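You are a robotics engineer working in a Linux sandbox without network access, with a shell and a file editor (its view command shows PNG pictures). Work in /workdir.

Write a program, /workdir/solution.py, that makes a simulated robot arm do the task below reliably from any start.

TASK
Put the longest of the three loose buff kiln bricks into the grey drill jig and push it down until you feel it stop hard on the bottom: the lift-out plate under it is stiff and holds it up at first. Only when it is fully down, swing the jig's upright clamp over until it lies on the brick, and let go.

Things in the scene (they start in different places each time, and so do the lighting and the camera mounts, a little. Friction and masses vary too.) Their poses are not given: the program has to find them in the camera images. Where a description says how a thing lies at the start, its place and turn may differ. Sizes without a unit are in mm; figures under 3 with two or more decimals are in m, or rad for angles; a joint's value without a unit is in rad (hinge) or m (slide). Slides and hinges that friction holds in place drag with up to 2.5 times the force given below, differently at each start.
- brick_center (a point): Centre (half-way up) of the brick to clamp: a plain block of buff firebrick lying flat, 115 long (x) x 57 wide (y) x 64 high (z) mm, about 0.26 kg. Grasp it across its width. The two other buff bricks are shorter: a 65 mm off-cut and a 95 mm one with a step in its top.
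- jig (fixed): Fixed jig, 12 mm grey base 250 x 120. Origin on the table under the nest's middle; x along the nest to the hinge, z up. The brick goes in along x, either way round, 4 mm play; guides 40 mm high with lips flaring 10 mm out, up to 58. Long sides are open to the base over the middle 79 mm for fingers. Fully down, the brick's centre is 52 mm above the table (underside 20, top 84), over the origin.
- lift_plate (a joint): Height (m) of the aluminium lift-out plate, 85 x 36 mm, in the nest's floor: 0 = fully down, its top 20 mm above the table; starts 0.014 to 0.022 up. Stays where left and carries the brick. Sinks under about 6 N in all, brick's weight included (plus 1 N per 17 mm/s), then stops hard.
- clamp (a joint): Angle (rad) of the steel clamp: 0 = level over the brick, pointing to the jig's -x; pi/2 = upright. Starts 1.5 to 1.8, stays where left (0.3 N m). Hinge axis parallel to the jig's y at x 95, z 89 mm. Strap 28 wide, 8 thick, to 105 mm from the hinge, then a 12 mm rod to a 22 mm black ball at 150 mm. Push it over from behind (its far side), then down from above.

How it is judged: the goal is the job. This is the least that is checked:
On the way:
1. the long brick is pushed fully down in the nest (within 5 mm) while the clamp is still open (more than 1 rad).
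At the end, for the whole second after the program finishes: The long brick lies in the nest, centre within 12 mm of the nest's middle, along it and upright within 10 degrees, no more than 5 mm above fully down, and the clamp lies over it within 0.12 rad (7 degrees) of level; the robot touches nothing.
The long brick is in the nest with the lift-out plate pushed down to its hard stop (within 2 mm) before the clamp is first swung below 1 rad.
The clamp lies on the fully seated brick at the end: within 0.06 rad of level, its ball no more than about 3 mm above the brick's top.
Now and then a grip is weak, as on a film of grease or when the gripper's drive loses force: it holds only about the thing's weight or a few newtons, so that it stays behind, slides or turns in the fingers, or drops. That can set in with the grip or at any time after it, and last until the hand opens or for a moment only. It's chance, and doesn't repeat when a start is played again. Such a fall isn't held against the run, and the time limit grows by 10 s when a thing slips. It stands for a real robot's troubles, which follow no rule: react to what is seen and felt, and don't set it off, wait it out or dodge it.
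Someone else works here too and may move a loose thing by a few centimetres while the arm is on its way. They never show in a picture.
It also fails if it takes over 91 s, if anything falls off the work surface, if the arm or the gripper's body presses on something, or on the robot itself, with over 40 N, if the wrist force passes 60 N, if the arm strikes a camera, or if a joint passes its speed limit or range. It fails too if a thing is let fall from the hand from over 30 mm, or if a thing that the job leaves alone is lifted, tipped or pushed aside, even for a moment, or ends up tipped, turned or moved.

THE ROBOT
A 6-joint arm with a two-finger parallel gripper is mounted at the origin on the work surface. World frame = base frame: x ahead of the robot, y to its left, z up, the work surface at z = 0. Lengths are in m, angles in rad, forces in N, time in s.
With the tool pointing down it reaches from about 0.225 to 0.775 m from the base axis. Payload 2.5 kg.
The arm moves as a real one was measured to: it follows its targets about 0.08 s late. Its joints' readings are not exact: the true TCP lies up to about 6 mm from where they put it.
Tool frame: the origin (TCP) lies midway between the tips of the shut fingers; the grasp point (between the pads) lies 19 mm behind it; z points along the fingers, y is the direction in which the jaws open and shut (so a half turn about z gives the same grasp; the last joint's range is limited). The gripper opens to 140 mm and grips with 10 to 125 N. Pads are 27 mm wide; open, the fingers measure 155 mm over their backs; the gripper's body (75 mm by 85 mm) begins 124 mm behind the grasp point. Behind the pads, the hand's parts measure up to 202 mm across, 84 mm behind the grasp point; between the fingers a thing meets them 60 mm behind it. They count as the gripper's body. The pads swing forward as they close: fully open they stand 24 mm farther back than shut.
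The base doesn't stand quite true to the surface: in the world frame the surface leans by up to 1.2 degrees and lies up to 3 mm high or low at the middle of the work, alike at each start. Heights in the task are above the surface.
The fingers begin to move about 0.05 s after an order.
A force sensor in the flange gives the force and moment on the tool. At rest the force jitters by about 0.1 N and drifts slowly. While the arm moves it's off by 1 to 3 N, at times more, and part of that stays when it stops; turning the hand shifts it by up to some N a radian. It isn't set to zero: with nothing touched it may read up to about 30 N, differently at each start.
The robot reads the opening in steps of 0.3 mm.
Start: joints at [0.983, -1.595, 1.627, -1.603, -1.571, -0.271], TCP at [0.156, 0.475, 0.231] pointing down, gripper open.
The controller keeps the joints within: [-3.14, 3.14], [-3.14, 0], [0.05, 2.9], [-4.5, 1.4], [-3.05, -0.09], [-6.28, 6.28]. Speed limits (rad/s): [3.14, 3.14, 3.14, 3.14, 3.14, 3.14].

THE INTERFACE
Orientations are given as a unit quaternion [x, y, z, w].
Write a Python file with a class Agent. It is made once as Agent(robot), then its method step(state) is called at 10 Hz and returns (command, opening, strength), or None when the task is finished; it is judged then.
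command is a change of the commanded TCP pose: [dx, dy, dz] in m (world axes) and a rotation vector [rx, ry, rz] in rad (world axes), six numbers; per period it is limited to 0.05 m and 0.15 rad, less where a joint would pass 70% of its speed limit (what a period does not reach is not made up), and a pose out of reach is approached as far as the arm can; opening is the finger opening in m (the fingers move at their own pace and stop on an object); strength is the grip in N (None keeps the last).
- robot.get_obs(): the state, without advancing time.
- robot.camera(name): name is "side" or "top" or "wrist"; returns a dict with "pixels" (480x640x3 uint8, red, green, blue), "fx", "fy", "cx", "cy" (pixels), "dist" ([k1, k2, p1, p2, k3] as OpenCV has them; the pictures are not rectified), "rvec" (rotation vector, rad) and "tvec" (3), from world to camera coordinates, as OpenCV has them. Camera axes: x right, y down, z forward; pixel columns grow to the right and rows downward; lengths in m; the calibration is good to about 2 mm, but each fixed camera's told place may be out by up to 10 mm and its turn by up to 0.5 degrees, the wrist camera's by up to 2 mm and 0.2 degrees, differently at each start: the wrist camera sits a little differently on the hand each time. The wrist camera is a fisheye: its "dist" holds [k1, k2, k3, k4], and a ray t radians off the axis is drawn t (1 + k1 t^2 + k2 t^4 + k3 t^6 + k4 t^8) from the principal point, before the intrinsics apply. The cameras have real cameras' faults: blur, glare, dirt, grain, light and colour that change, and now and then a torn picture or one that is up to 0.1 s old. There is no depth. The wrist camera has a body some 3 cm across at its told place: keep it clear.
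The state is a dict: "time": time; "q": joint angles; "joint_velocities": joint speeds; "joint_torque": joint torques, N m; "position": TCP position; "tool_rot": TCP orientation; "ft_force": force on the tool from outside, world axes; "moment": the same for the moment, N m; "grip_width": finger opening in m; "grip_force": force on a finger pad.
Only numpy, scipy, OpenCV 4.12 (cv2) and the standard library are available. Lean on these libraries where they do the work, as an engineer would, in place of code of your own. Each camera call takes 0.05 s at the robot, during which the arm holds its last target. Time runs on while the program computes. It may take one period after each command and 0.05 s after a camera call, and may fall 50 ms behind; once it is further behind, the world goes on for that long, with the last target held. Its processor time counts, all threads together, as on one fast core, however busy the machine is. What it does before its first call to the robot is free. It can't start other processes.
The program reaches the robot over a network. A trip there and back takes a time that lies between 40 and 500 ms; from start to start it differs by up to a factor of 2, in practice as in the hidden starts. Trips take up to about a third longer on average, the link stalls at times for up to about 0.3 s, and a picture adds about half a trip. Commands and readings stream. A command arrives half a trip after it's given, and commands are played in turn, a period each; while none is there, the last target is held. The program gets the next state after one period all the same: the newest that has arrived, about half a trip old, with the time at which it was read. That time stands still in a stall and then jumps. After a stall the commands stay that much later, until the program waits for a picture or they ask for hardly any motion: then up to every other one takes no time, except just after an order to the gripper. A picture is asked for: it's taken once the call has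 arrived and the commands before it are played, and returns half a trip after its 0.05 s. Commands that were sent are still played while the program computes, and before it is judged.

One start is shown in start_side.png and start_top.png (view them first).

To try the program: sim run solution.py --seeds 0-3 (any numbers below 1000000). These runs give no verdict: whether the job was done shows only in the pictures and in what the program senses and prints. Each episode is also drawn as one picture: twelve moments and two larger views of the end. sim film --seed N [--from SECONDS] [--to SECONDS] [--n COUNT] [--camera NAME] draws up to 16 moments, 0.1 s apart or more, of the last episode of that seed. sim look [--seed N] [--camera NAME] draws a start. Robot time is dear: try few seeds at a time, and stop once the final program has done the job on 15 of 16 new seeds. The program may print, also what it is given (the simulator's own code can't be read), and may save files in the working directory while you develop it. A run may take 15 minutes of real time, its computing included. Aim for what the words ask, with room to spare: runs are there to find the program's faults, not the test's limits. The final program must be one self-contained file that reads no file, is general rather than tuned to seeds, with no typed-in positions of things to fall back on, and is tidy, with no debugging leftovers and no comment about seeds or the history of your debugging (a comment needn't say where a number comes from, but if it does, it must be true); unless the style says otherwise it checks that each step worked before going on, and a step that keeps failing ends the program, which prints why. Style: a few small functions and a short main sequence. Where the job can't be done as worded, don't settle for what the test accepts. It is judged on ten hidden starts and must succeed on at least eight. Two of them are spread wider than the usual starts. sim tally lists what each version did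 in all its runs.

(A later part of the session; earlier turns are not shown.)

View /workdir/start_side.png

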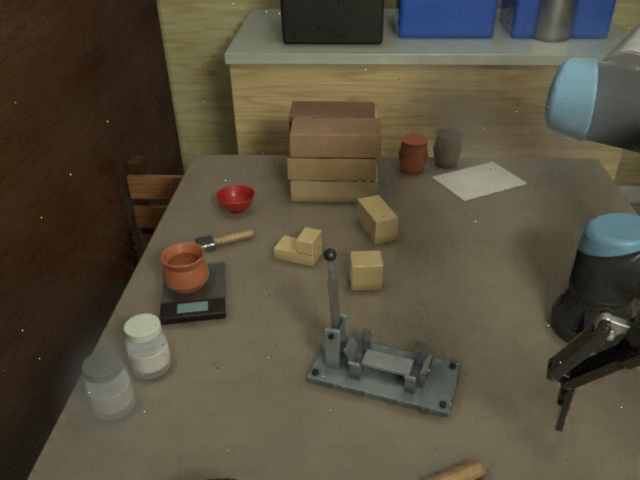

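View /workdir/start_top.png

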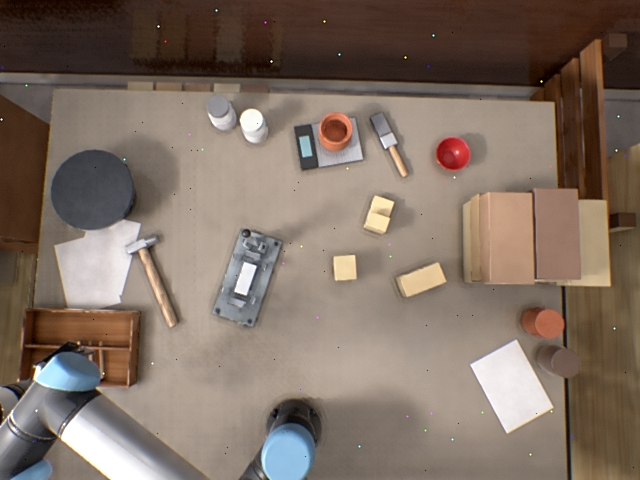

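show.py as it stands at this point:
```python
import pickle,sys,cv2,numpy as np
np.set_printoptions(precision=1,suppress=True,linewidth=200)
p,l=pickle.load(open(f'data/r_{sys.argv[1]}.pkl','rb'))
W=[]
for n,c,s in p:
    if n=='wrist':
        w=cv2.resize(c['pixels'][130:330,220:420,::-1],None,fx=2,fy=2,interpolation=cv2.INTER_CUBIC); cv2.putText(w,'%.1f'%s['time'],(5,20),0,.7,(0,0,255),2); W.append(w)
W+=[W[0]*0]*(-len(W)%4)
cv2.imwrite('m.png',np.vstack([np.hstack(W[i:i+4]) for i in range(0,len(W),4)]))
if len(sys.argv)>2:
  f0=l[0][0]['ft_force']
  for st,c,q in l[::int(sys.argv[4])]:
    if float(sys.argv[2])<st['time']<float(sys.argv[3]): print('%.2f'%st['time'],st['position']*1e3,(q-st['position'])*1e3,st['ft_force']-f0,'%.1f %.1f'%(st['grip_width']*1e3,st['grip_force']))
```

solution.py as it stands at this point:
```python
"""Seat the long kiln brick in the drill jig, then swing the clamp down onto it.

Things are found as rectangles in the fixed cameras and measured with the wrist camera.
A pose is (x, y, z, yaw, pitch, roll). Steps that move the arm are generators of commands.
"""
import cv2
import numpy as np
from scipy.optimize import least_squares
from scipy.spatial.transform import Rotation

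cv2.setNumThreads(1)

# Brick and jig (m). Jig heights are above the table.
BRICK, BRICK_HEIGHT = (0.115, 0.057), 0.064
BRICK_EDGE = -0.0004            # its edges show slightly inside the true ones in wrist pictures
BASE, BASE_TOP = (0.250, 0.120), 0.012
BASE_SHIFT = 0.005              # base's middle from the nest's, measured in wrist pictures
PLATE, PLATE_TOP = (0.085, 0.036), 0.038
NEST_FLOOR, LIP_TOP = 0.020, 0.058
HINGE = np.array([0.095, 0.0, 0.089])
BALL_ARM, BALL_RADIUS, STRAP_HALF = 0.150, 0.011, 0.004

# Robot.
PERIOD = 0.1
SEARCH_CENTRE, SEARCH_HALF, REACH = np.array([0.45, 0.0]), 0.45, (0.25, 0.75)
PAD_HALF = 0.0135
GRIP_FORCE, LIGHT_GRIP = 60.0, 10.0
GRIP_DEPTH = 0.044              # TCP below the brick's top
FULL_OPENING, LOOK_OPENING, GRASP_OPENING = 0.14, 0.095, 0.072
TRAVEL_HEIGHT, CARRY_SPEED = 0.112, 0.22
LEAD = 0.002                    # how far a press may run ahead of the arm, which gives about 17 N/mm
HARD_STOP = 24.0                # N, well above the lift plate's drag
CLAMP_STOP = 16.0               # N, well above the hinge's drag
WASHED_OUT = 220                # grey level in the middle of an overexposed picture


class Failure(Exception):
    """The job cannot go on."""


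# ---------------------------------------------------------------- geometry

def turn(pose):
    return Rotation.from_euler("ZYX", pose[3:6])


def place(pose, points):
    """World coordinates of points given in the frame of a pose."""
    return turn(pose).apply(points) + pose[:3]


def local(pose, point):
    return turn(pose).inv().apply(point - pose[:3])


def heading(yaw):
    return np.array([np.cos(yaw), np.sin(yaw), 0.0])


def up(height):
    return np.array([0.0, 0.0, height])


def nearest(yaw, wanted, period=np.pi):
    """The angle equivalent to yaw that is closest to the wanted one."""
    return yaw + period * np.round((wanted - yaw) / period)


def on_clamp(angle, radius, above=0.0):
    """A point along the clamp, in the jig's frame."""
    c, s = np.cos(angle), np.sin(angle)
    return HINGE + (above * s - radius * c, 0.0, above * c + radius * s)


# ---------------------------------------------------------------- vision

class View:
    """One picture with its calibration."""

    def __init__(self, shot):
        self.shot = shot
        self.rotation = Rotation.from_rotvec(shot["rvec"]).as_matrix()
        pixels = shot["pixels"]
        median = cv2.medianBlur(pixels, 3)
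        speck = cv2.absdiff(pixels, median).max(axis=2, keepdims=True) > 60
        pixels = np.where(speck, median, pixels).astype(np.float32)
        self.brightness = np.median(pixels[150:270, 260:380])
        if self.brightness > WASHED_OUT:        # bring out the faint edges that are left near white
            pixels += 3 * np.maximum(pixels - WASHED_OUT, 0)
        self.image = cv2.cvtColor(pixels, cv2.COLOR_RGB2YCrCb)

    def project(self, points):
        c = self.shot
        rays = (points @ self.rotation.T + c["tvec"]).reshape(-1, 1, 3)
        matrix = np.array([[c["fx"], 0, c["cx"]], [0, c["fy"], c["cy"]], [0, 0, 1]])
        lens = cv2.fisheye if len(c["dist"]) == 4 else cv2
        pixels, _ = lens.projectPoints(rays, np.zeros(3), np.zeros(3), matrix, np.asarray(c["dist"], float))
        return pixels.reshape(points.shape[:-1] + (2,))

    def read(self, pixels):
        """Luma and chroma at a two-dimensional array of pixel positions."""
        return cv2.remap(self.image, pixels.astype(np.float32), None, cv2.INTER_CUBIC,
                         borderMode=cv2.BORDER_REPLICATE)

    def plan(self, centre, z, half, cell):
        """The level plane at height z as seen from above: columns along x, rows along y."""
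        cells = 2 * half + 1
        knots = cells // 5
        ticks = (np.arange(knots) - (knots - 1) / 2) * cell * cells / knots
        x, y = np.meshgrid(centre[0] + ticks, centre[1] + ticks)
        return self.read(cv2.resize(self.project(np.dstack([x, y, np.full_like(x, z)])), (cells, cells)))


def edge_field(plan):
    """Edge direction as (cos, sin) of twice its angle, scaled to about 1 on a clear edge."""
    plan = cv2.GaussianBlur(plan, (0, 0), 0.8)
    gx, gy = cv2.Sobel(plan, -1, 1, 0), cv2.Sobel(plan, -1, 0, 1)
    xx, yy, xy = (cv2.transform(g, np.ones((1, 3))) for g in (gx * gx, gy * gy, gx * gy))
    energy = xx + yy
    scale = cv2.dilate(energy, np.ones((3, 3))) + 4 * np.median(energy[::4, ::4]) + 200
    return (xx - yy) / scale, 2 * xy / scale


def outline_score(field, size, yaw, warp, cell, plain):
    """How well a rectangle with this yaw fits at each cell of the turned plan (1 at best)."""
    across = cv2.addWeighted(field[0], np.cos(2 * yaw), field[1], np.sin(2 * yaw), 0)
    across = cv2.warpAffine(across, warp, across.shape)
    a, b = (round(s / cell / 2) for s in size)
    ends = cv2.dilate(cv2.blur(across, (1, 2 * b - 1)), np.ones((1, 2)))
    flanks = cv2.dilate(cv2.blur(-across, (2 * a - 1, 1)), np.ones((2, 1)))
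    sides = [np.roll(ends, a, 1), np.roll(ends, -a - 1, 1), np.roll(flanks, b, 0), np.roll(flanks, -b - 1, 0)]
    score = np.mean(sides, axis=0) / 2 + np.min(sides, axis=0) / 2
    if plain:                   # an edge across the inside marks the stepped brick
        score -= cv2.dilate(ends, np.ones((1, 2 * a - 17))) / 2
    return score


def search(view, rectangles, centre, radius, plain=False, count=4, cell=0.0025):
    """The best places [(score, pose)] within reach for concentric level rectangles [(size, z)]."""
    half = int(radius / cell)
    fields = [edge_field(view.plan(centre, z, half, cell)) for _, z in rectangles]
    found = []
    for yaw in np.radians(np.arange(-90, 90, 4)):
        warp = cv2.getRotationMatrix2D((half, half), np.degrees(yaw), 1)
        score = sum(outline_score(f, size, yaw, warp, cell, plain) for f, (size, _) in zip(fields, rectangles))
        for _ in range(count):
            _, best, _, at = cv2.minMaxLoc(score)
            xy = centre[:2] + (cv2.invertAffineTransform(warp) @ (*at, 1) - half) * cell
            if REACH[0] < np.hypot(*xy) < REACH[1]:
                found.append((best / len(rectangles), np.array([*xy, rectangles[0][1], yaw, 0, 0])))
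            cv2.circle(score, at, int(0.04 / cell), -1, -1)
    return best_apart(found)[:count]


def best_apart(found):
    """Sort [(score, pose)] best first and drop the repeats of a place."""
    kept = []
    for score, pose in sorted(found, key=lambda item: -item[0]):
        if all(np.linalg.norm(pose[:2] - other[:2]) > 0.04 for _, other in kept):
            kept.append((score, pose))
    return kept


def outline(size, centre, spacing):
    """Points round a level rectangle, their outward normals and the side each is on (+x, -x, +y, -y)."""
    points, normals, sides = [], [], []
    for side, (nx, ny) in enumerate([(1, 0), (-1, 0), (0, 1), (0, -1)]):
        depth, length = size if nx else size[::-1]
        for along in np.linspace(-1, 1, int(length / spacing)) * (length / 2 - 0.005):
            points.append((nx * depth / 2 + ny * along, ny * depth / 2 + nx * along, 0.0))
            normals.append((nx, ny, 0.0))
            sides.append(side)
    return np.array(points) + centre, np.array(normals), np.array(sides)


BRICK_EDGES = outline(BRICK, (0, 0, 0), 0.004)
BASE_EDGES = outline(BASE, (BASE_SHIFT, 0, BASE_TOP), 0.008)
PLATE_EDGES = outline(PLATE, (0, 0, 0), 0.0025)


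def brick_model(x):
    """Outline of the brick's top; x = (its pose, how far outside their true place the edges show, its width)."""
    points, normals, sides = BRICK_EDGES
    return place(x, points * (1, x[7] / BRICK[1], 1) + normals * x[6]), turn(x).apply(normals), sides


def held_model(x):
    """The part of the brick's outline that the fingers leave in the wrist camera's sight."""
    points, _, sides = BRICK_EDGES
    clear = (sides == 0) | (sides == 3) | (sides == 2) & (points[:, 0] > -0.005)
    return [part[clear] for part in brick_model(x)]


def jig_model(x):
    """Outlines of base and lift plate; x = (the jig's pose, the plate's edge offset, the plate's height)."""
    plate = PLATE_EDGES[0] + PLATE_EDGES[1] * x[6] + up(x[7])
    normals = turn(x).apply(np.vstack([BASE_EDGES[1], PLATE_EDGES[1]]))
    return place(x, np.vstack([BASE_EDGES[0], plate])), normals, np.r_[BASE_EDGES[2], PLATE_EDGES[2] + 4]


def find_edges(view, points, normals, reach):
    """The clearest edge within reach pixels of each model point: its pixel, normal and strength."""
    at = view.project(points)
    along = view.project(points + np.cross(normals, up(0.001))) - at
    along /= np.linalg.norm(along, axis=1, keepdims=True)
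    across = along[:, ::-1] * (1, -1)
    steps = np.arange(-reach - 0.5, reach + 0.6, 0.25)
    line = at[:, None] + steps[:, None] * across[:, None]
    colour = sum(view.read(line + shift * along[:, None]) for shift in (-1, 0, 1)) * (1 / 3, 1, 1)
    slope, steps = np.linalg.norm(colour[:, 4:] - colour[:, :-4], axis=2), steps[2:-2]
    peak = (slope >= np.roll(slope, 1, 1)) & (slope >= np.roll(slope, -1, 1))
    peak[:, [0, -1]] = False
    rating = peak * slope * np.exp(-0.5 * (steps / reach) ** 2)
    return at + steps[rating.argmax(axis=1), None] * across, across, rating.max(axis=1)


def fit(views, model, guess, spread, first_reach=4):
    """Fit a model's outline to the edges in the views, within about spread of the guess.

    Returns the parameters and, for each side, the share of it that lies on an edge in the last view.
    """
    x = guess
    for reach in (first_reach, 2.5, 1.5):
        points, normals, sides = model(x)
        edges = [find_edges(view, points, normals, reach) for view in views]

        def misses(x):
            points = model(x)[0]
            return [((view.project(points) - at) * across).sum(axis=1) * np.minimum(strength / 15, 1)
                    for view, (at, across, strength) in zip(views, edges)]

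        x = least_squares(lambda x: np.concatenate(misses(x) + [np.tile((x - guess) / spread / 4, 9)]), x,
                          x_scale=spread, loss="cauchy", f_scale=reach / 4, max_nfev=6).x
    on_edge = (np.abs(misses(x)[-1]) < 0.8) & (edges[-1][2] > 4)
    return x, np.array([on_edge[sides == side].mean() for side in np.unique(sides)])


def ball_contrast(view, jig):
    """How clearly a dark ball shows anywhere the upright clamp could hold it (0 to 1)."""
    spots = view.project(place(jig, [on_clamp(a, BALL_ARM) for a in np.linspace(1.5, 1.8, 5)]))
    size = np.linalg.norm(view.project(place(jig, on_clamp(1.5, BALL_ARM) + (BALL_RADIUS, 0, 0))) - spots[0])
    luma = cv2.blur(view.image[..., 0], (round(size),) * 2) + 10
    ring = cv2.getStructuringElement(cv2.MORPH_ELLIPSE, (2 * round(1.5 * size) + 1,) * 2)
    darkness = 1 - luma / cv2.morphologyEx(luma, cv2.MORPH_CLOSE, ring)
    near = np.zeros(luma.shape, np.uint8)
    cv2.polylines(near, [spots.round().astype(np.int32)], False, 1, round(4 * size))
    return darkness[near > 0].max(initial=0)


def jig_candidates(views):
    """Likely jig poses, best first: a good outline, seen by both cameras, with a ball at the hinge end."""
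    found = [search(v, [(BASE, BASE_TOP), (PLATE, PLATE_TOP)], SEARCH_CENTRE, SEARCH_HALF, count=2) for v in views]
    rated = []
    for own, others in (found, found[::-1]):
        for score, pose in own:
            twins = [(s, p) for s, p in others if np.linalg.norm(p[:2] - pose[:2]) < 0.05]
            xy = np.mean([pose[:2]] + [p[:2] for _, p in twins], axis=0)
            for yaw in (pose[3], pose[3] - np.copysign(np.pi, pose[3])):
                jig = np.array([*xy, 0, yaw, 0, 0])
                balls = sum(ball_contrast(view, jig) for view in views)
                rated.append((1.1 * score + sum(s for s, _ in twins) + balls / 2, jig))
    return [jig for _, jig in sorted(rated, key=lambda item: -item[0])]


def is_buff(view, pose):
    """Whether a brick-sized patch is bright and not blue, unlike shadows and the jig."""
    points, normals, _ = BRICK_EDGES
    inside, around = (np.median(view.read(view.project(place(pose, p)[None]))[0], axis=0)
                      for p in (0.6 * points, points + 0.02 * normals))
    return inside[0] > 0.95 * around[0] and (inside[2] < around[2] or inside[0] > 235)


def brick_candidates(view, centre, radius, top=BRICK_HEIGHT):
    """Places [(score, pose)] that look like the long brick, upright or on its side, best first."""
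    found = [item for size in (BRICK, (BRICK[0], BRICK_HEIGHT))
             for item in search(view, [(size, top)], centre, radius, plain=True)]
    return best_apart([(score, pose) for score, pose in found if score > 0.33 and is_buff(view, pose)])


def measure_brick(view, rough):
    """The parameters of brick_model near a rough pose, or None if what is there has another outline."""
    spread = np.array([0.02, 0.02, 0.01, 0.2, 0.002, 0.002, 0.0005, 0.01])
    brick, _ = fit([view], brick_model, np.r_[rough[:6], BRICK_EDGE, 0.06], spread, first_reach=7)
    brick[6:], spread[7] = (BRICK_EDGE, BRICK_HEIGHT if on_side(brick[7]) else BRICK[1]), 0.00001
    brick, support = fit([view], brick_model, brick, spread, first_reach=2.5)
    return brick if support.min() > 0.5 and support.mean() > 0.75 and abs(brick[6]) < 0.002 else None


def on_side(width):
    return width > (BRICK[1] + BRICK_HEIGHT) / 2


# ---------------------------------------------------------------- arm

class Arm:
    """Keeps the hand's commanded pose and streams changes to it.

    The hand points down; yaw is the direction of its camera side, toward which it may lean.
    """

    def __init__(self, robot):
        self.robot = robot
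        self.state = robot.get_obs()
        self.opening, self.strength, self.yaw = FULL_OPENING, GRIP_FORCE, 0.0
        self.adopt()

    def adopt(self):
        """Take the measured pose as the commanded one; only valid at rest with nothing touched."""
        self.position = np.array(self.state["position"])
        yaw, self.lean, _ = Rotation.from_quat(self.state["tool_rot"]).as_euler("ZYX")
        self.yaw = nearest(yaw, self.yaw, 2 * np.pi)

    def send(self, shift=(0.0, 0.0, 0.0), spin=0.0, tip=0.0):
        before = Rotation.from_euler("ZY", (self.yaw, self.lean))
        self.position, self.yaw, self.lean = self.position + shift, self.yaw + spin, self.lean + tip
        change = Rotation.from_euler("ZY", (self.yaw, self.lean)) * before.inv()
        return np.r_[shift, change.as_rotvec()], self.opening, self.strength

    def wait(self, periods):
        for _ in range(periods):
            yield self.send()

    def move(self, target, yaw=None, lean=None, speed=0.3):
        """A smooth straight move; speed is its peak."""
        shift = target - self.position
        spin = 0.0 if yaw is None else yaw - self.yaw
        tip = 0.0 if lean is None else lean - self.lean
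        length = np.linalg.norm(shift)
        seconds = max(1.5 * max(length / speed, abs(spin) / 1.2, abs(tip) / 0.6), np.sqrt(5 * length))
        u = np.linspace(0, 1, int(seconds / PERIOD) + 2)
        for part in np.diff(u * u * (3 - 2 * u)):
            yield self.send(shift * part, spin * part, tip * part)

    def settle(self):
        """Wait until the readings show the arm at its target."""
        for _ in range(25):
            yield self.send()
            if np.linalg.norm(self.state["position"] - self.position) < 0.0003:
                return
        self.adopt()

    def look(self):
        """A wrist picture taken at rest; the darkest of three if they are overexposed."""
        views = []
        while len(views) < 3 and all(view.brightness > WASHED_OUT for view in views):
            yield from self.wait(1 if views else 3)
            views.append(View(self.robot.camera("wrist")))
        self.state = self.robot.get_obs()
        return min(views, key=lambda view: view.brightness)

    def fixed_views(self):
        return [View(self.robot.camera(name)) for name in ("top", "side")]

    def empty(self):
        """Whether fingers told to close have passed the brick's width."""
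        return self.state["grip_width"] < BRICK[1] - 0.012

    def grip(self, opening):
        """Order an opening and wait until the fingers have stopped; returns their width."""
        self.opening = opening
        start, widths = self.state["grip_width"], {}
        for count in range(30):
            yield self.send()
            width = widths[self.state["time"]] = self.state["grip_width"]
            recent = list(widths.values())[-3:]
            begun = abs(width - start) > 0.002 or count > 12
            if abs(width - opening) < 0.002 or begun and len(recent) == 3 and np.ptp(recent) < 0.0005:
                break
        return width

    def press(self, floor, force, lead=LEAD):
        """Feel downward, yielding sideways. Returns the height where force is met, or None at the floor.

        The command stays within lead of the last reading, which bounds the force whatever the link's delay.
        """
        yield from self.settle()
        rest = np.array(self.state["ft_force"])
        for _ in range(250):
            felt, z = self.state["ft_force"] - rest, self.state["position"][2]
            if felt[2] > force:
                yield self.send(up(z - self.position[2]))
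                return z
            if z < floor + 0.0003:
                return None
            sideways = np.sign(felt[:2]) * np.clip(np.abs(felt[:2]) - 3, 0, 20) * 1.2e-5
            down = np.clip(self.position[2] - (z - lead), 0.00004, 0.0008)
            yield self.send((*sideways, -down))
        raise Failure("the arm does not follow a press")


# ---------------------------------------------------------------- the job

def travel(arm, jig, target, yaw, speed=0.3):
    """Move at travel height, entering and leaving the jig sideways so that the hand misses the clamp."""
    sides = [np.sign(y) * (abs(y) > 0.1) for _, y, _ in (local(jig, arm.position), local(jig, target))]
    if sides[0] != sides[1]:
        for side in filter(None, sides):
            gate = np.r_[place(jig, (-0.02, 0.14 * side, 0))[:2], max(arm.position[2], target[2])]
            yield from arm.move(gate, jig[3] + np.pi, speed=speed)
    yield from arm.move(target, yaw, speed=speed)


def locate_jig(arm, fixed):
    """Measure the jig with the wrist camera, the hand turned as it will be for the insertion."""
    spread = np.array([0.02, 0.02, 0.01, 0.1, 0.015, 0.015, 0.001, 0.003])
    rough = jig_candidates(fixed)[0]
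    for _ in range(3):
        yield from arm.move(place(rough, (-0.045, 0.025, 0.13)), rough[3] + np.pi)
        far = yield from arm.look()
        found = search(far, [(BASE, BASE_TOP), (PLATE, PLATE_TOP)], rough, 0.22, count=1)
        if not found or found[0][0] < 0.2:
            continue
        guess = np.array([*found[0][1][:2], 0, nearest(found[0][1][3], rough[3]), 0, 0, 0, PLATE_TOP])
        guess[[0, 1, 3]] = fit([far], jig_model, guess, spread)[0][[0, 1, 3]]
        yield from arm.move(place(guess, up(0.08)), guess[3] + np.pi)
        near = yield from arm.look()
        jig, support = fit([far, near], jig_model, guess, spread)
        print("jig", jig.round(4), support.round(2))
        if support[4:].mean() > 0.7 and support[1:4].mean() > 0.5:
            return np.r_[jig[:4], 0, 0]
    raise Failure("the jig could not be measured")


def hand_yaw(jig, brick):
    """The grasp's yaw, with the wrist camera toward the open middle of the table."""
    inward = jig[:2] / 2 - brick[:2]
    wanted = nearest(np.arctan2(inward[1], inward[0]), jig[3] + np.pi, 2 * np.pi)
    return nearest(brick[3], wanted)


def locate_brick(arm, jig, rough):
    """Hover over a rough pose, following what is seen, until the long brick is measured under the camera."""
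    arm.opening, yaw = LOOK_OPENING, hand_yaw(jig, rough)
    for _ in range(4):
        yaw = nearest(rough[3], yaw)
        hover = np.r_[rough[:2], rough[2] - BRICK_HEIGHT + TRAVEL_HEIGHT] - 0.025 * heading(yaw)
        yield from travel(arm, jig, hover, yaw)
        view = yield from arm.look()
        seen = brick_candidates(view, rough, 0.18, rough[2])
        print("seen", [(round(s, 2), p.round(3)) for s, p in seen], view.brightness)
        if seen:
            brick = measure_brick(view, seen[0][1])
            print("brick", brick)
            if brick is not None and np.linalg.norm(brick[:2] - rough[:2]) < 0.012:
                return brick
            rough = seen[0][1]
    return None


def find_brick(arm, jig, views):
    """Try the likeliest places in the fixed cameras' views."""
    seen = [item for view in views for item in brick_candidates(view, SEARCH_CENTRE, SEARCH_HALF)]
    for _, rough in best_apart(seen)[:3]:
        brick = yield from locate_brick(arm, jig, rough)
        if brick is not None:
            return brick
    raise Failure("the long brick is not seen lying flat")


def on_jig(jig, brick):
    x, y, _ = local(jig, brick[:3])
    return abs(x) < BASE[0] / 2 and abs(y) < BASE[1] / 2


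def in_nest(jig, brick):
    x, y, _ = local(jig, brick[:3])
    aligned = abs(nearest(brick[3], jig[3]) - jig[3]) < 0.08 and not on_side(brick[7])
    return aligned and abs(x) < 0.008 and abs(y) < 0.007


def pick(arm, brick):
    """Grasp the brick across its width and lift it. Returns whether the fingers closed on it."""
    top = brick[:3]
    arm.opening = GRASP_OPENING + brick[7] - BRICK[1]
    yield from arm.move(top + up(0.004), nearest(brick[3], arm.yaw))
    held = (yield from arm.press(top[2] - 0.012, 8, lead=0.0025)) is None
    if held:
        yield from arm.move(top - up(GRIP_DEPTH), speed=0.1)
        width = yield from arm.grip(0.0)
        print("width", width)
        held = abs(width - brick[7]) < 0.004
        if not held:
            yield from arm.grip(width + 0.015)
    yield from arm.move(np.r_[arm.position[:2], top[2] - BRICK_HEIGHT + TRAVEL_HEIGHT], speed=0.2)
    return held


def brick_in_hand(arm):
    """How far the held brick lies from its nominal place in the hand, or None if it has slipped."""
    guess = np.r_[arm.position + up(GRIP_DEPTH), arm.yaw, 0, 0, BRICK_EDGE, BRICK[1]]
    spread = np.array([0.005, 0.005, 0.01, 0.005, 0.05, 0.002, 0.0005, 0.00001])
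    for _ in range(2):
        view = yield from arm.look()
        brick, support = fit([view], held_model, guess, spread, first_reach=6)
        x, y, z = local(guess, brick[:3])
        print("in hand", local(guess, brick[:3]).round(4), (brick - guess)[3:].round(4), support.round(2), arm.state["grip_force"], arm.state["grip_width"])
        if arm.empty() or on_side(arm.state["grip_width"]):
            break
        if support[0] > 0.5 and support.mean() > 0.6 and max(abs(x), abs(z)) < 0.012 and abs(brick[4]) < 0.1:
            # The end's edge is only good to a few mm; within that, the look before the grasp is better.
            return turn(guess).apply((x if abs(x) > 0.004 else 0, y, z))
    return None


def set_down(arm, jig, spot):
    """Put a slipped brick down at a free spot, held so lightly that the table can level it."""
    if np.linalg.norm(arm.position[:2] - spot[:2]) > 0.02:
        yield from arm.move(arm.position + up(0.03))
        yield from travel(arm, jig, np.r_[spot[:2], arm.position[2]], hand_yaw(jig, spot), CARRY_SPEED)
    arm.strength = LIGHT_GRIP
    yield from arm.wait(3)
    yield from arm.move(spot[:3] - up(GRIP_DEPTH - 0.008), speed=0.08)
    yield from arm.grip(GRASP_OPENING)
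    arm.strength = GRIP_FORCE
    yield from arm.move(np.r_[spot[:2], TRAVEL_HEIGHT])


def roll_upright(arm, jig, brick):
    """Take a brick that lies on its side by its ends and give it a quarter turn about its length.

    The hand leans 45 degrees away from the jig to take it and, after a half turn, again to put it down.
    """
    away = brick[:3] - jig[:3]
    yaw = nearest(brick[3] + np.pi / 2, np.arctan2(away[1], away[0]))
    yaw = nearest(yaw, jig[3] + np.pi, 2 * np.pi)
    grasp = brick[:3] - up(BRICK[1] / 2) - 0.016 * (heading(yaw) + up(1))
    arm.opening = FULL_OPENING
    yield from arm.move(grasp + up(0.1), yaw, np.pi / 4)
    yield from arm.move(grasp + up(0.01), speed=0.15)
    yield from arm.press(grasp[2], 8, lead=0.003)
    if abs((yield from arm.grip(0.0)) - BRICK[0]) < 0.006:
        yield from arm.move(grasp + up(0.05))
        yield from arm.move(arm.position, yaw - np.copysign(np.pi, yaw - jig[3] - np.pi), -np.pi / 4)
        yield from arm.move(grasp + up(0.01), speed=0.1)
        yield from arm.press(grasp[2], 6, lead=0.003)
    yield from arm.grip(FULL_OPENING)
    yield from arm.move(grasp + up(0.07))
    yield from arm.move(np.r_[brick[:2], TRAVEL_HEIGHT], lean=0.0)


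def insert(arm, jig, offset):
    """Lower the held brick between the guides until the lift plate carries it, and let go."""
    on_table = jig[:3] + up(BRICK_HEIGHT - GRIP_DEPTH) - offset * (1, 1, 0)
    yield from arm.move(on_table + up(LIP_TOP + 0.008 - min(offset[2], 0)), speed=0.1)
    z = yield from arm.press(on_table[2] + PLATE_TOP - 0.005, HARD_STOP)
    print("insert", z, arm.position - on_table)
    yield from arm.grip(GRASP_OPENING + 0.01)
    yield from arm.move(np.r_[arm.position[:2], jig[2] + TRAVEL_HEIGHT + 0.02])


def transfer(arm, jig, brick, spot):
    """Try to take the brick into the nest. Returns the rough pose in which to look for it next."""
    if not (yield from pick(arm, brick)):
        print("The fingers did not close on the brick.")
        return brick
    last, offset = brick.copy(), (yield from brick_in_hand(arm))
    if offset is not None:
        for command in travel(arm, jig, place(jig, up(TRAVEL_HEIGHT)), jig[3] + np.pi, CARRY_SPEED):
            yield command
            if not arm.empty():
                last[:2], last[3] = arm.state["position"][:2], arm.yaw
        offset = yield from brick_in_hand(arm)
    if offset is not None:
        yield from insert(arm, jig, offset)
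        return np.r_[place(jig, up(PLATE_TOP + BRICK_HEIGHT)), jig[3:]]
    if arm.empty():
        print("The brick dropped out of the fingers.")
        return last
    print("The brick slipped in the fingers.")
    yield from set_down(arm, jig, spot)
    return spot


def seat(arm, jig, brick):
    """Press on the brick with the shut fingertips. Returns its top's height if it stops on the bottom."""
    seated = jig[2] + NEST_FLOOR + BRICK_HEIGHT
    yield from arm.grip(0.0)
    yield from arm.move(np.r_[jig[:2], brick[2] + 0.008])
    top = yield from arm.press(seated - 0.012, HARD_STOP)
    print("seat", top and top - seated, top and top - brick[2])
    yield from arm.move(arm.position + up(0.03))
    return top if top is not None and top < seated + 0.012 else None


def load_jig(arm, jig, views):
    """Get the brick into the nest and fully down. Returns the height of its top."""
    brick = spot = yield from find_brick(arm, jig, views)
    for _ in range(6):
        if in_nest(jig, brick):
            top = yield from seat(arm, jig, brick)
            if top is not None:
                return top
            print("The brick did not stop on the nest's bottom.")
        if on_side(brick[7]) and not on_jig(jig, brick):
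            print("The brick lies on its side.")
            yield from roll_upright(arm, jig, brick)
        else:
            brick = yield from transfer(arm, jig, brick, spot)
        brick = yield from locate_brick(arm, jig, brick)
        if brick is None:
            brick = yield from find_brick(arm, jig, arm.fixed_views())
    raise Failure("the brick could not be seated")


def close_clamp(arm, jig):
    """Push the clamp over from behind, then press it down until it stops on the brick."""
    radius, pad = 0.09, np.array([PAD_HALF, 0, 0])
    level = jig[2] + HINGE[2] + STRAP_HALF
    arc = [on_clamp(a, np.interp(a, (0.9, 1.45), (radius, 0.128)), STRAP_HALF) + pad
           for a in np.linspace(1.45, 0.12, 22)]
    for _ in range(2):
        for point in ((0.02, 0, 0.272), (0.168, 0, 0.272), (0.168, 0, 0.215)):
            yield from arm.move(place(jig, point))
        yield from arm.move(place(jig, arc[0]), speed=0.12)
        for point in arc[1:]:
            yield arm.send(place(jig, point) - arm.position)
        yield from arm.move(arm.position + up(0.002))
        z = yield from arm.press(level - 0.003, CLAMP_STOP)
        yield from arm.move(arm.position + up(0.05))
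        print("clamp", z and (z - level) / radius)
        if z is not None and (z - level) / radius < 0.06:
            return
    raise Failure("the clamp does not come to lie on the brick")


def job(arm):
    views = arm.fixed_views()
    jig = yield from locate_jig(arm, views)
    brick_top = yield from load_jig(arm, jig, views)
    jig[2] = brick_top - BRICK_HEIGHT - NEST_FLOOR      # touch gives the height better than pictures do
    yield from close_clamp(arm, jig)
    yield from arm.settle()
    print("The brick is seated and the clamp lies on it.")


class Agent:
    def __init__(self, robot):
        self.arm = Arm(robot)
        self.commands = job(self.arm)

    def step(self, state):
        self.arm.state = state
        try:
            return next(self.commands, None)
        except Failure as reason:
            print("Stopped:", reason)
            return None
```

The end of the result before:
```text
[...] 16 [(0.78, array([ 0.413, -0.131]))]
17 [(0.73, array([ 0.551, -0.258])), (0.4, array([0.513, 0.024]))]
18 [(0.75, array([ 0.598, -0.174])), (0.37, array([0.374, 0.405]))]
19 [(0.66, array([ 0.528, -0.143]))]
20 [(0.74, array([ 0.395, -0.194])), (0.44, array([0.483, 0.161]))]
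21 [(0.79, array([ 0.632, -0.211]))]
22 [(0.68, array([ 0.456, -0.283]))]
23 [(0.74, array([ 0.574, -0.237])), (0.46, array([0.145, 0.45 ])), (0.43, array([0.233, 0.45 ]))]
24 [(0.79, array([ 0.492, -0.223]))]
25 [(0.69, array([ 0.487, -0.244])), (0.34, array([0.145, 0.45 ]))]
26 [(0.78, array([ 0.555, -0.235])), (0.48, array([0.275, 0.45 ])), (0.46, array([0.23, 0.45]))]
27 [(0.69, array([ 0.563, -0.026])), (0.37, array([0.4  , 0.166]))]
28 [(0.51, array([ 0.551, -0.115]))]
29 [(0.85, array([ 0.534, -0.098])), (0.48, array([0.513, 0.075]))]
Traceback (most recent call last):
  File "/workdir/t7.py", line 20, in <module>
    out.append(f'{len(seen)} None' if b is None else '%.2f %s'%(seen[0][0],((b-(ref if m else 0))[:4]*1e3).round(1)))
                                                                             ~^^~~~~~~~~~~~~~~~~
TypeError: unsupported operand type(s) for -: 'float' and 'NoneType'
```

```bash
cd /workdir; python3 - <<'E'
s=open('solution.py').read()
def rep(a,b):
    global s
    assert a in s,a
    s=s.replace(a,b)
rep("(round(s / cell / 2) for s in size)","(int(s / cell / 2 + 0.01) for s in size)")
rep('''    found = [item for size in (BRICK, (BRICK[0], BRICK_HEIGHT))
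             for item in search(view, [(size, top)], centre, radius, plain=True)]
''','''    faces = (BRICK, top), ((BRICK[0], BRICK_HEIGHT), BRICK[1])
    found = [item for face in faces for item in search(view, [face], centre, radius, plain=True)]
''')
rep("seen = brick_candidates(view, rough, 0.18, rough[2])","seen = brick_candidates(view, rough, 0.18, max(rough[2], BRICK_HEIGHT))")
rep("rough[2] - BRICK_HEIGHT + TRAVEL_HEIGHT] - 0.025","TRAVEL_HEIGHT + max(rough[2] - BRICK_HEIGHT, 0)] - 0.025")
open('solution.py','w').write(s)
E
python3 - <<'E'
from solution import *
import pickle
np.set_printoptions(precision=3,suppress=True,linewidth=200)
for f in ('8902','cc3b'):
  p,l=pickle.load(open(f'data/r_{f}.pkl','rb'))
  for n,c,s in p:
    if n=='wrist' and 19<s['time']<(50 if f=='8902' else 27):
        v=View(c); seen=brick_candidates(v,s['position'],.18); r=search(v,[((.115,.064),.057)],s['position'],.18,plain=True)[0]
        print(f,round(s['time']),v.brightness,[round(a,2) for a,_ in seen],seen and measure_brick(v,seen[0][1]),round(r[0],2),r[1][:2],is_buff(v,r[1]))
E
t(){ (cat solution.py tail.py; sed "s/YDROP/$2/" inject.py) > inj$1.py; sim run inj$1.py --seeds $1; }; t 22 -0.01; t 24 0.16
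```

```text
8902 23 246.0 [] [] 0.32 [0.371 0.231] True
8902 24 255.0 [] [] 0.24 [ 0.532 -0.003] True
8902 27 249.0 [] [] 0.35 [0.459 0.035] False
8902 29 253.0 [] [] 0.27 [ 0.546 -0.344] False
8902 33 210.0 [0.6] [ 0.457  0.091  0.053 -0.041  0.    -0.    -0.     0.064] 0.6 [0.456 0.092] True
8902 34 249.0 [0.56] [ 0.456  0.091  0.057 -0.036 -0.    -0.    -0.001  0.064] 0.56 [0.456 0.092] True
8902 35 247.0 [0.49] [ 0.456  0.091  0.058 -0.04  -0.     0.    -0.     0.064] 0.49 [0.456 0.092] True
8902 38 244.0 [] [] 0.28 [0.386 0.216] False
8902 41 247.0 [] [] 0.44 [0.454 0.035] False
8902 43 253.0 [] [] 0.25 [ 0.385 -0.288] False
8902 46 247.0 [0.5] [ 0.457  0.091  0.053 -0.033  0.     0.     0.     0.064] 0.5 [0.456 0.092] True
8902 47 247.0 [0.51] [ 0.456  0.091  0.056 -0.036  0.     0.    -0.     0.064] 0.51 [0.456 0.092] True
8902 48 255.0 [] [] 0.25 [0.546 0.284] True
cc3b 19 157.0 [] [] 0.32 [0.458 0.075] False
cc3b 22 152.0 [0.65] [ 0.544 -0.052  0.055  0.287 -0.    -0.    -0.     0.064] 0.65 [ 0.544 -0.05 ] True
cc3b 22 134.0 [0.62] [ 0.544 -0.052  0.056  0.282  0.    -0.    -0.001  0.064] 0.62 [ 0.543 -0.053] True
cc3b 24 154.0 [0.64] [ 0.544 -0.051  0.056  0.289 -0.    -0.    -0.     0.064] 0.64 [ 0.543 -0.051] True
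cc3b 25 154.0 [0.7] [ 0.544 -0.052  0.056  0.284 -0.    -0.    -0.     0.064] 0.7 [ 0.543 -0.051] True
cc3b 26 157.0 [0.68] [ 0.544 -0.052  0.055  0.284 -0.    -0.    -0.     0.064] 0.68 [ 0.542 -0.051] True
seed 22: ran (32.93 s, 2.02 s of it while the program computed)
  peaks (forces smoothed over 0.04 s; joint_speed as a share of its limit): {'wrist_N': 11.91, 'joint_speed': 0.59}
  printed:
    5.3 jig [ 0.5311  0.0943 -0.004   0.1076 -0.0002 -0.0058 -0.0002  0.0377] [0.87 1.   1.   0.97 1.   1.   1.   1.  ]
    8.8 seen [(0.79, array([ 0.442, -0.278,  0.064, -0.175,  0.   ,  0.   ]))] 164.0
    8.8 brick [ 0.441  -0.2774  0.0665 -0.1758 -0.0001 -0.0001 -0.0007  0.057 ]
    14.1 width 0.0556
    15.1 in hand [ 0.003  -0.0015 -0.0042] [-0.0008  0.0066 -0.     -0.     -0.    ] [0.86 0.8  0.96] 61.577253341674805 0.0556
    17.4 INJECT [0.5279 0.0027 0.1122]
    18.4 in hand [-0.0053  0.0002 -0.0031] [ 0.001   0.0636  0.     -0.0001 -0.    ] [0.79 0.93 0.71] 0.0 0.0
    18.4 The brick dropped out of the fingers.
    19.7 seen [] 146.0
    20.5 seen [] 157.0
    21.4 seen [] 201.0
    22.2 seen [] 157.0
    26.9 seen [] 162.0
    27.7 seen [(0.34, array([ 0.181,  0.499,  0.057, -1.501,  0.   ,  0.   ]))] 159.0
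    27.7 brick [ 0.1834  0.499   0.0606 -1.5483  0.0002  0.0002 -0.0008  0.057 ]
    29.2 seen [(0.36, array([ 0.284,  0.671,  0.064, -1.571,  0.   ,  0.   ]))] 149.0
    29.2 brick None
    31.1 seen [(0.42, array([ 0.191,  0.491,  0.064, -1.571,  0.   ,  0.   ]))] 171.0
    31.1 brick None
    31.1 Stopped: the long brick is not seen lying flat
    31.1 data/r_cc3b.pkl
seed 22 drawn, picture: /workdir/pics/film_20_22.png
1 run
seed 24: stopped at 91.01 s: out of time (91.01 s, 1.93 s of it while the program computed)
  peaks (forces smoothed over 0.04 s; joint_speed as a share of its limit): {'wrist_N': 32.47, 'joint_speed': 0.5}; upsets: ['brick was moved 35 mm at 10.6 s']
  printed:
    7.9 jig [ 0.4635  0.2356 -0.0055  0.0195 -0.0167  0.      0.0006  0.0332] [0.67 0.93 0.84 0.94 1.   1.   1.   1.  ]
    12.8 seen [(0.53, array([ 0.513, -0.259,  0.064, -0.733,  0.   ,  0.   ]))] 232.0
    12.8 brick [ 0.509  -0.2538  0.0825 -0.7278 -0.0001 -0.0001 -0.0018  0.057 ]
    15.4 seen [(0.74, array([ 0.515, -0.26 ,  0.064, -0.733,  0.   ,  0.   ]))] 225.0
    15.4 brick [ 0.5135 -0.2597  0.0686 -0.7259  0.     -0.     -0.0005  0.057 ]
    21.9 width 0.0556
    23.4 in hand [ 0.0018  0.0005 -0.0058] [ 0.0001  0.014   0.     -0.0001 -0.    ] [1. 1. 1.] 60.76785206794739 0.0556
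    26.8 INJECT [0.4549 0.1654 0.1115]
    29.0 in hand [-0.0041  0.0007 -0.0053] [-0.0006 -0.0262 -0.     -0.0001 -0.    ] [0.79 1.   0.71] 0.0 0.0
    29.0 The brick dropped out of the fingers.
    31.6 seen [] 245.0
    33.6 seen [] 222.0
    35.5 seen [] 221.0
    37.6 seen [] 232.0
    42.8 seen [(0.39, array([ 0.464,  0.112,  0.057, -0.105,  0.   ,  0.   ])), (0.38, array([0.342, 0.344, 0.064, 0.454, 0.   , 0.   ]))] 236.0
    42.8 brick [ 0.4656  0.1111  0.0586 -0.117   0.0001 -0.0002  0.0011  0.064 ]
    50.6 seen [(0.47, array([ 0.464,  0.107,  0.064, -0.105,  0.   ,  0.   ]))] 241.0
    50.6 brick [ 0.463   0.1086  0.0576 -0.1156 -0.0002 -0.      0.0003  0.057 ]
    57.2 width 0.055878
    59.4 in hand [-0.0004  0.002   0.0029] [-0.0017 -0.0152  0.      0.      0.    ] [1.   0.8  0.96] 60.48241853713989 0.055878
    65.0 in hand [-0.      0.0009  0.0041] [0.001  0.0005 0.     0.0001 0.    ] [1.   0.8  0.93] 60.5420458316803 0.055878
    75.0 insert None [-0.     -0.      0.0316]
    78.0 seen [(0.43, array([0.464, 0.233, 0.096, 0.035, 0.   , 0.   ])), (0.33, array([ 0.503,  0.08 ,  0.057, -1.292,  0.   ,  0.   ]))] 241.0
    78.0 brick [ 0.463   0.2352  0.0995  0.0323  0.0001  0.     -0.0004  0.057 ]
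    88.1 data/r_8902.pkl
    89.3 seat 0.0034856010131548015 -0.017477168106546842
seed 24 drawn, picture: /workdir/pics/film_21_24.png
1 run
```

```bash
cd /workdir; python3 - <<'E'
s=open('solution.py').read()
def rep(a,b):
    global s
    assert a in s,a
    s=s.replace(a,b)
def between(a,b,new):
    global s
    i=s.index(a); j=s.index(b,i); s=s[:i]+new+s[j:]
rep("SEARCH_CENTRE, SEARCH_HALF, REACH = np.array([0.45, 0.0]), 0.45,","SEARCH_CENTRE, SEARCH_RADIUS, REACH = np.array([0.45, 0.0]), 0.47,")
s=s.replace("SEARCH_HALF","SEARCH_RADIUS")
rep("half = int(radius / cell)","half = int((radius + rectangles[0][0][0] / 2) / cell)")
rep("if REACH[0] < np.hypot(*xy) < REACH[1]:","if REACH[0] < np.hypot(*xy) < REACH[1] and np.hypot(*(xy - centre[:2])) < radius:")
rep("rough, 0.22, count=1)","rough, 0.08, count=1)")
rep("self.brightness > WASHED_OUT:  ","self.brightness > BRIGHT:  ");rep("pixels - WASHED_OUT","pixels - BRIGHT")
rep("WASHED_OUT = 220                # grey level in the middle of an overexposed picture","BRIGHT, WASHED_OUT = 220, 245   # grey levels in the middle of an overexposed picture")
between("def brick_candidates","def measure_brick",'''def likeliest_brick(views, centre, radius, top=BRICK_HEIGHT):
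    """The rough pose of what looks most like the long brick, upright or on its side, or None."""
    faces = (BRICK, top), ((BRICK[0], BRICK_HEIGHT), BRICK[1])
    found = [(score, pose) for view in views for face in faces
             for score, pose in search(view, [face], centre, radius, plain=True)
             if score > 0.35 and is_buff(view, pose)]
    print("seen", [(round(s, 2), p[:4].round(3)) for s, p in best_apart(found)], [v.brightness for v in views])
    return best_apart(found)[0][1] if found else None


''')
between("def locate_brick","def on_jig",'''def hover_over_brick(arm, jig, rough):
    """Follow what is seen near a rough pose until the long brick is measured right under the camera."""
    arm.opening, yaw = LOOK_OPENING, hand_yaw(jig, rough)
    for _ in range(4):
        top, yaw = max(rough[2], BRICK_HEIGHT), nearest(rough[3], yaw)
        hover = np.r_[rough[:2], top - BRICK_HEIGHT + TRAVEL_HEIGHT] - 0.025 * heading(yaw)
        yield from travel(arm, jig, hover, yaw)
        view = yield from arm.look()
        seen = likeliest_brick([view], rough, 0.1, top)
        if seen is None:
            break
        brick = measure_brick(view, seen)
        print("brick", brick)
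        if brick is not None and np.linalg.norm(brick[:2] - rough[:2]) < 0.012:
            return brick
        rough = seen
    return None


def locate_brick(arm, jig, rough):
    """Measure the long brick. If it is not near the rough pose, rise and look round with all the cameras."""
    for _ in range(4):
        brick = yield from hover_over_brick(arm, jig, rough)
        if brick is not None:
            return brick
        yield from arm.move(np.r_[arm.position[:2], 0.17])
        arm.opening = 0.0
        yield from arm.wait(3)
        view = yield from arm.look()
        seen = likeliest_brick([view, *arm.fixed_views()], rough, 0.3)
        rough = rough if seen is None else seen
    raise Failure("the long brick is not seen lying flat")


''')
rep("held = abs(width - brick[7]) < 0.004","held = BRICK[1] - 0.004 < width < BRICK_HEIGHT + 0.004")
rep('''    for _ in range(2):
        view = yield from arm.look()
        brick, support = fit([view], held_model''','''    for _ in range(2):
        if arm.empty() or on_side(arm.state["grip_width"]):
            break
        view = yield from arm.look()
        brick, support = fit([view], held_model''')
rep('''        if arm.empty() or on_side(arm.state["grip_width"]):
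            break
        if support[0] > 0.5 and support.mean() > 0.6 and max(abs(x), abs(z)) < 0.012 and abs(brick[4]) < 0.1:
''','''        seen = support[0] > 0.5 and support.mean() > 0.6 and not arm.empty()
        if seen and max(abs(x), abs(z)) < 0.012 and abs(brick[4]) < 0.1:
''')
rep("up(LIP_TOP + 0.008 - min(offset[2], 0))","up(LIP_TOP - 0.003 - min(offset[2], 0))")
rep('''            if not arm.empty():
                last[:2], last[3] = arm.state["position"][:2], arm.yaw
''','''            if arm.empty():
                break
            last[:2], last[3] = arm.state["position"][:2], arm.yaw
''')
rep('''    brick = spot = yield from find_brick(arm, jig, views)
''','''    rough = likeliest_brick(views, SEARCH_CENTRE, SEARCH_RADIUS)
    if rough is None:
        raise Failure("the long brick is not in view")
    brick = spot = yield from locate_brick(arm, jig, rough)
''')
rep('''        if brick is None:
            brick = yield from find_brick(arm, jig, arm.fixed_views())
''','')
rep("np.linspace(1.45, 0.12, 22)","np.linspace(1.45, 0.09, 22)")
rep('''            yield from roll_upright(arm, jig, brick)
''','''            yield from roll_upright(arm, jig, brick)
''')
open('solution.py','w').write(s)
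E
t(){ (cat solution.py tail.py; sed "s/YDROP/$2/" inject.py) > inj$1.py; sim run inj$1.py --seeds $1; }; t 22 -0.01
```

```text
seed 22: ran (76.86 s, 2.06 s of it while the program computed)
  peaks (forces smoothed over 0.04 s; joint_speed as a share of its limit): {'wrist_N': 34.16, 'joint_speed': 0.59}
  printed:
    5.4 jig [ 0.5311  0.0943 -0.0046  0.1078 -0.0006 -0.0076 -0.0001  0.0379] [0.73 1.   1.   0.97 1.   1.   0.74 1.  ]
    5.4 seen [(0.74, array([ 0.432, -0.276,  0.057, -0.175]))] [np.float32(131.0), np.float32(88.0)]
    9.0 seen [(0.8, array([ 0.442, -0.278,  0.064, -0.175]))] [np.float32(86.0)]
    9.0 brick [ 0.441  -0.2774  0.0655 -0.1758 -0.0001 -0.0001 -0.0006  0.057 ]
    14.3 width 0.0556
    15.3 in hand [ 0.0028 -0.0014 -0.0026] [ 0.0002  0.0158 -0.     -0.     -0.    ] [0.93 0.93 0.89] 61.58840775489807 0.0556
    17.7 INJECT [0.5279 0.0027 0.1114]
    18.4 The brick dropped out of the fingers.
    19.3 seen [] [np.float32(157.0)]
    20.7 seen [(0.69, array([ 0.537, -0.047,  0.057,  0.314])), (0.48, array([0.525, 0.015, 0.057, 0.244]))] [np.float32(201.0), np.float32(121.0), np.float32(84.0)]
    23.9 seen [(0.72, array([ 0.543, -0.051,  0.057,  0.314]))] [np.float32(156.0)]
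    23.9 brick [ 0.5441 -0.0514  0.0558  0.2923 -0.     -0.0001 -0.0005  0.064 ]
    23.9 The brick lies on its side.
    42.0 seen [(0.72, array([ 0.545, -0.054,  0.064,  0.314]))] [np.float32(153.0)]
    42.0 brick [ 0.5452 -0.0534  0.0634  0.3091 -0.     -0.     -0.0006  0.057 ]
    47.4 width 0.0556
    48.4 in hand [ 0.003  -0.0014 -0.0031] [-0.0003  0.0038  0.     -0.     -0.    ] [1. 1. 1.] 61.38480305671692 0.0556
    50.5 in hand [ 0.0031 -0.0012 -0.0042] [-0.0007 -0.0216  0.     -0.     -0.    ] [0.93 1.   1.  ] 61.31381034851074 0.0556
    57.6 insert None [0.     0.     0.0315]
    59.5 seen [(0.52, array([0.531, 0.094, 0.097, 0.105]))] [np.float32(162.0)]
    59.5 brick [ 0.5312  0.0943  0.0918  0.1049  0.     -0.     -0.0005  0.057 ]
    66.2 seat 0.004038220313142854 -0.008303457010961732
    74.8 clamp 0.03497948693450101
    75.3 The brick is seated and the clamp lies on it.
    75.3 data/r_cc3b.pkl
seed 22 drawn, picture: /workdir/pics/film_22_22.png
1 run
```

```bash
cd /workdir; sim film --seed 22 --from 24 --to 42 --n 16; python3 show.py cc3b 27 40 4
```

```text
picture: /workdir/pics/part_0_22.png
27.30 [539.4 -36.1  33.3] [  0.1  -0.  -11.9] [1.9 2.6 0.8] 140.1 0.0
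27.69 [539.5 -36.1  21.3] [-0.  -0.  -1.6] [1.3 2.2 1.7] 140.1 0.0
28.06 [539.5 -36.1  20.1] [-0.  0. -3.] [0.9 2.1 1.5] 140.1 0.0
28.48 [539.5 -36.1  17.3] [-0.  0. -3.] [1.5 2.1 1.7] 140.1 0.0
28.91 [539.5 -36.1  14.2] [ 0. -0. -3.] [1.4 2.4 1.7] 140.1 0.0
29.31 [539.5 -36.1  11.1] [ 0.   0.  -2.2] [1.1 1.4 1.3] 140.1 0.0
29.70 [539.5 -36.    9.3] [-0.  -0.1 -0.3] [-1.3  5.1 14.7] 114.0 66.7
30.11 [539.8 -36.    9.2] [-0.3 -0.1 13.3] [2.  2.7 4.4] 114.3 38.6
30.50 [539.3 -36.1  22.7] [ 0.2 -0.  38.6] [ 1.3  2.2 -1.8] 113.7 76.8
30.89 [539.6 -36.3  60.5] [-0.1  0.2  0.8] [ 1.4  1.9 -0.9] 113.7 76.7
31.32 [539.5 -36.2  61.1] [0.  0.1 0.3] [ 2.3  2.2 -0.9] 113.7 76.8
31.70 [539.4 -36.2  61.1] [0.1 0.1 0.3] [ 1.2  1.8 -1.8] 113.7 76.8
32.11 [539.2 -36.1  60.9] [ 0.3 -0.   0.4] [ 2.7  2.2 -2.6] 113.7 76.7
32.51 [539.  -35.9  60.9] [ 0.5 -0.2  0.4] [ 1.3  1.8 -1. ] 113.7 76.7
32.91 [539.3 -35.8  61.1] [ 0.2 -0.3  0.2] [ 2.5  0.  -3.4] 113.7 76.7
33.31 [539.5 -35.9  61.1] [-0.  -0.2  0.2] [ 1.3  0.3 -2.7] 113.7 76.7
33.69 [539.5 -36.   61. ] [ 0.  -0.1  0.3] [ 1.2  0.1 -1.7] 113.7 76.8
34.08 [539.4 -36.1  61. ] [0.1 0.  0.3] [ 1.4  1.  -1.3] 113.7 76.8
34.51 [539.4 -36.2  61.1] [0.1 0.1 0.3] [-0.3  0.5 -3. ] 113.7 76.8
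34.91 [539.4 -36.3  60.8] [  0.    0.2 -23.7] [ 0.6  0.5 -2.7] 113.7 76.8
35.31 [539.4 -36.1  36.4] [  0.1   0.  -15.1] [ 0.4 -0.4 -3.7] 113.7 76.8
35.72 [539.4 -36.1  21.2] [ 0.1  0.  -1.4] [ 0.1  0.3 -2.3] 113.7 76.8
36.11 [539.4 -36.1  19.5] [ 0.1  0.  -3. ] [ 0.2 -0.3 -2.8] 113.7 76.8
36.48 [539.4 -36.1  16.6] [ 0.1  0.  -3. ] [-0.6 -0.3  0.5] 113.7 76.9
36.92 [539.7 -36.   16.1] [-0.2 -0.1  0.2] [-4.7  0.1 18.5] 113.7 77.8
37.30 [539.5 -36.1  16.3] [-0.   0.  32.5] [0.1 0.6 0.7] 140.1 0.0
37.66 [539.5 -36.1  42.3] [ 0.1 -0.1 39.3] [ 0.6 -0.2 -0.6] 140.1 0.0
38.08 [539.6 -36.3  81.5] [ 0.6 -2.2  4.6] [-0.2  0.2 -0.4] 140.1 0.0
38.48 [540.1 -38.4  85.7] [ 1.3 -4.2  8.6] [ 1.  -0.  -0.9] 140.1 0.0
38.86 [541.2 -42.1  93.3] [ 1.6 -5.  10. ] [ 0.2 -0.  -0.4] 140.1 0.0
39.30 [542.7 -47.1 103.3] [ 1.1 -3.4  6.9] [ 1.5 -0.7 -0.8] 140.1 0.0
39.71 [543.8 -50.4 110.2] [ 0.5 -1.   1.8] [-0.3  0.5 -0.3] 140.1 0.0
```

View /workdir/pics/part_0_22.png

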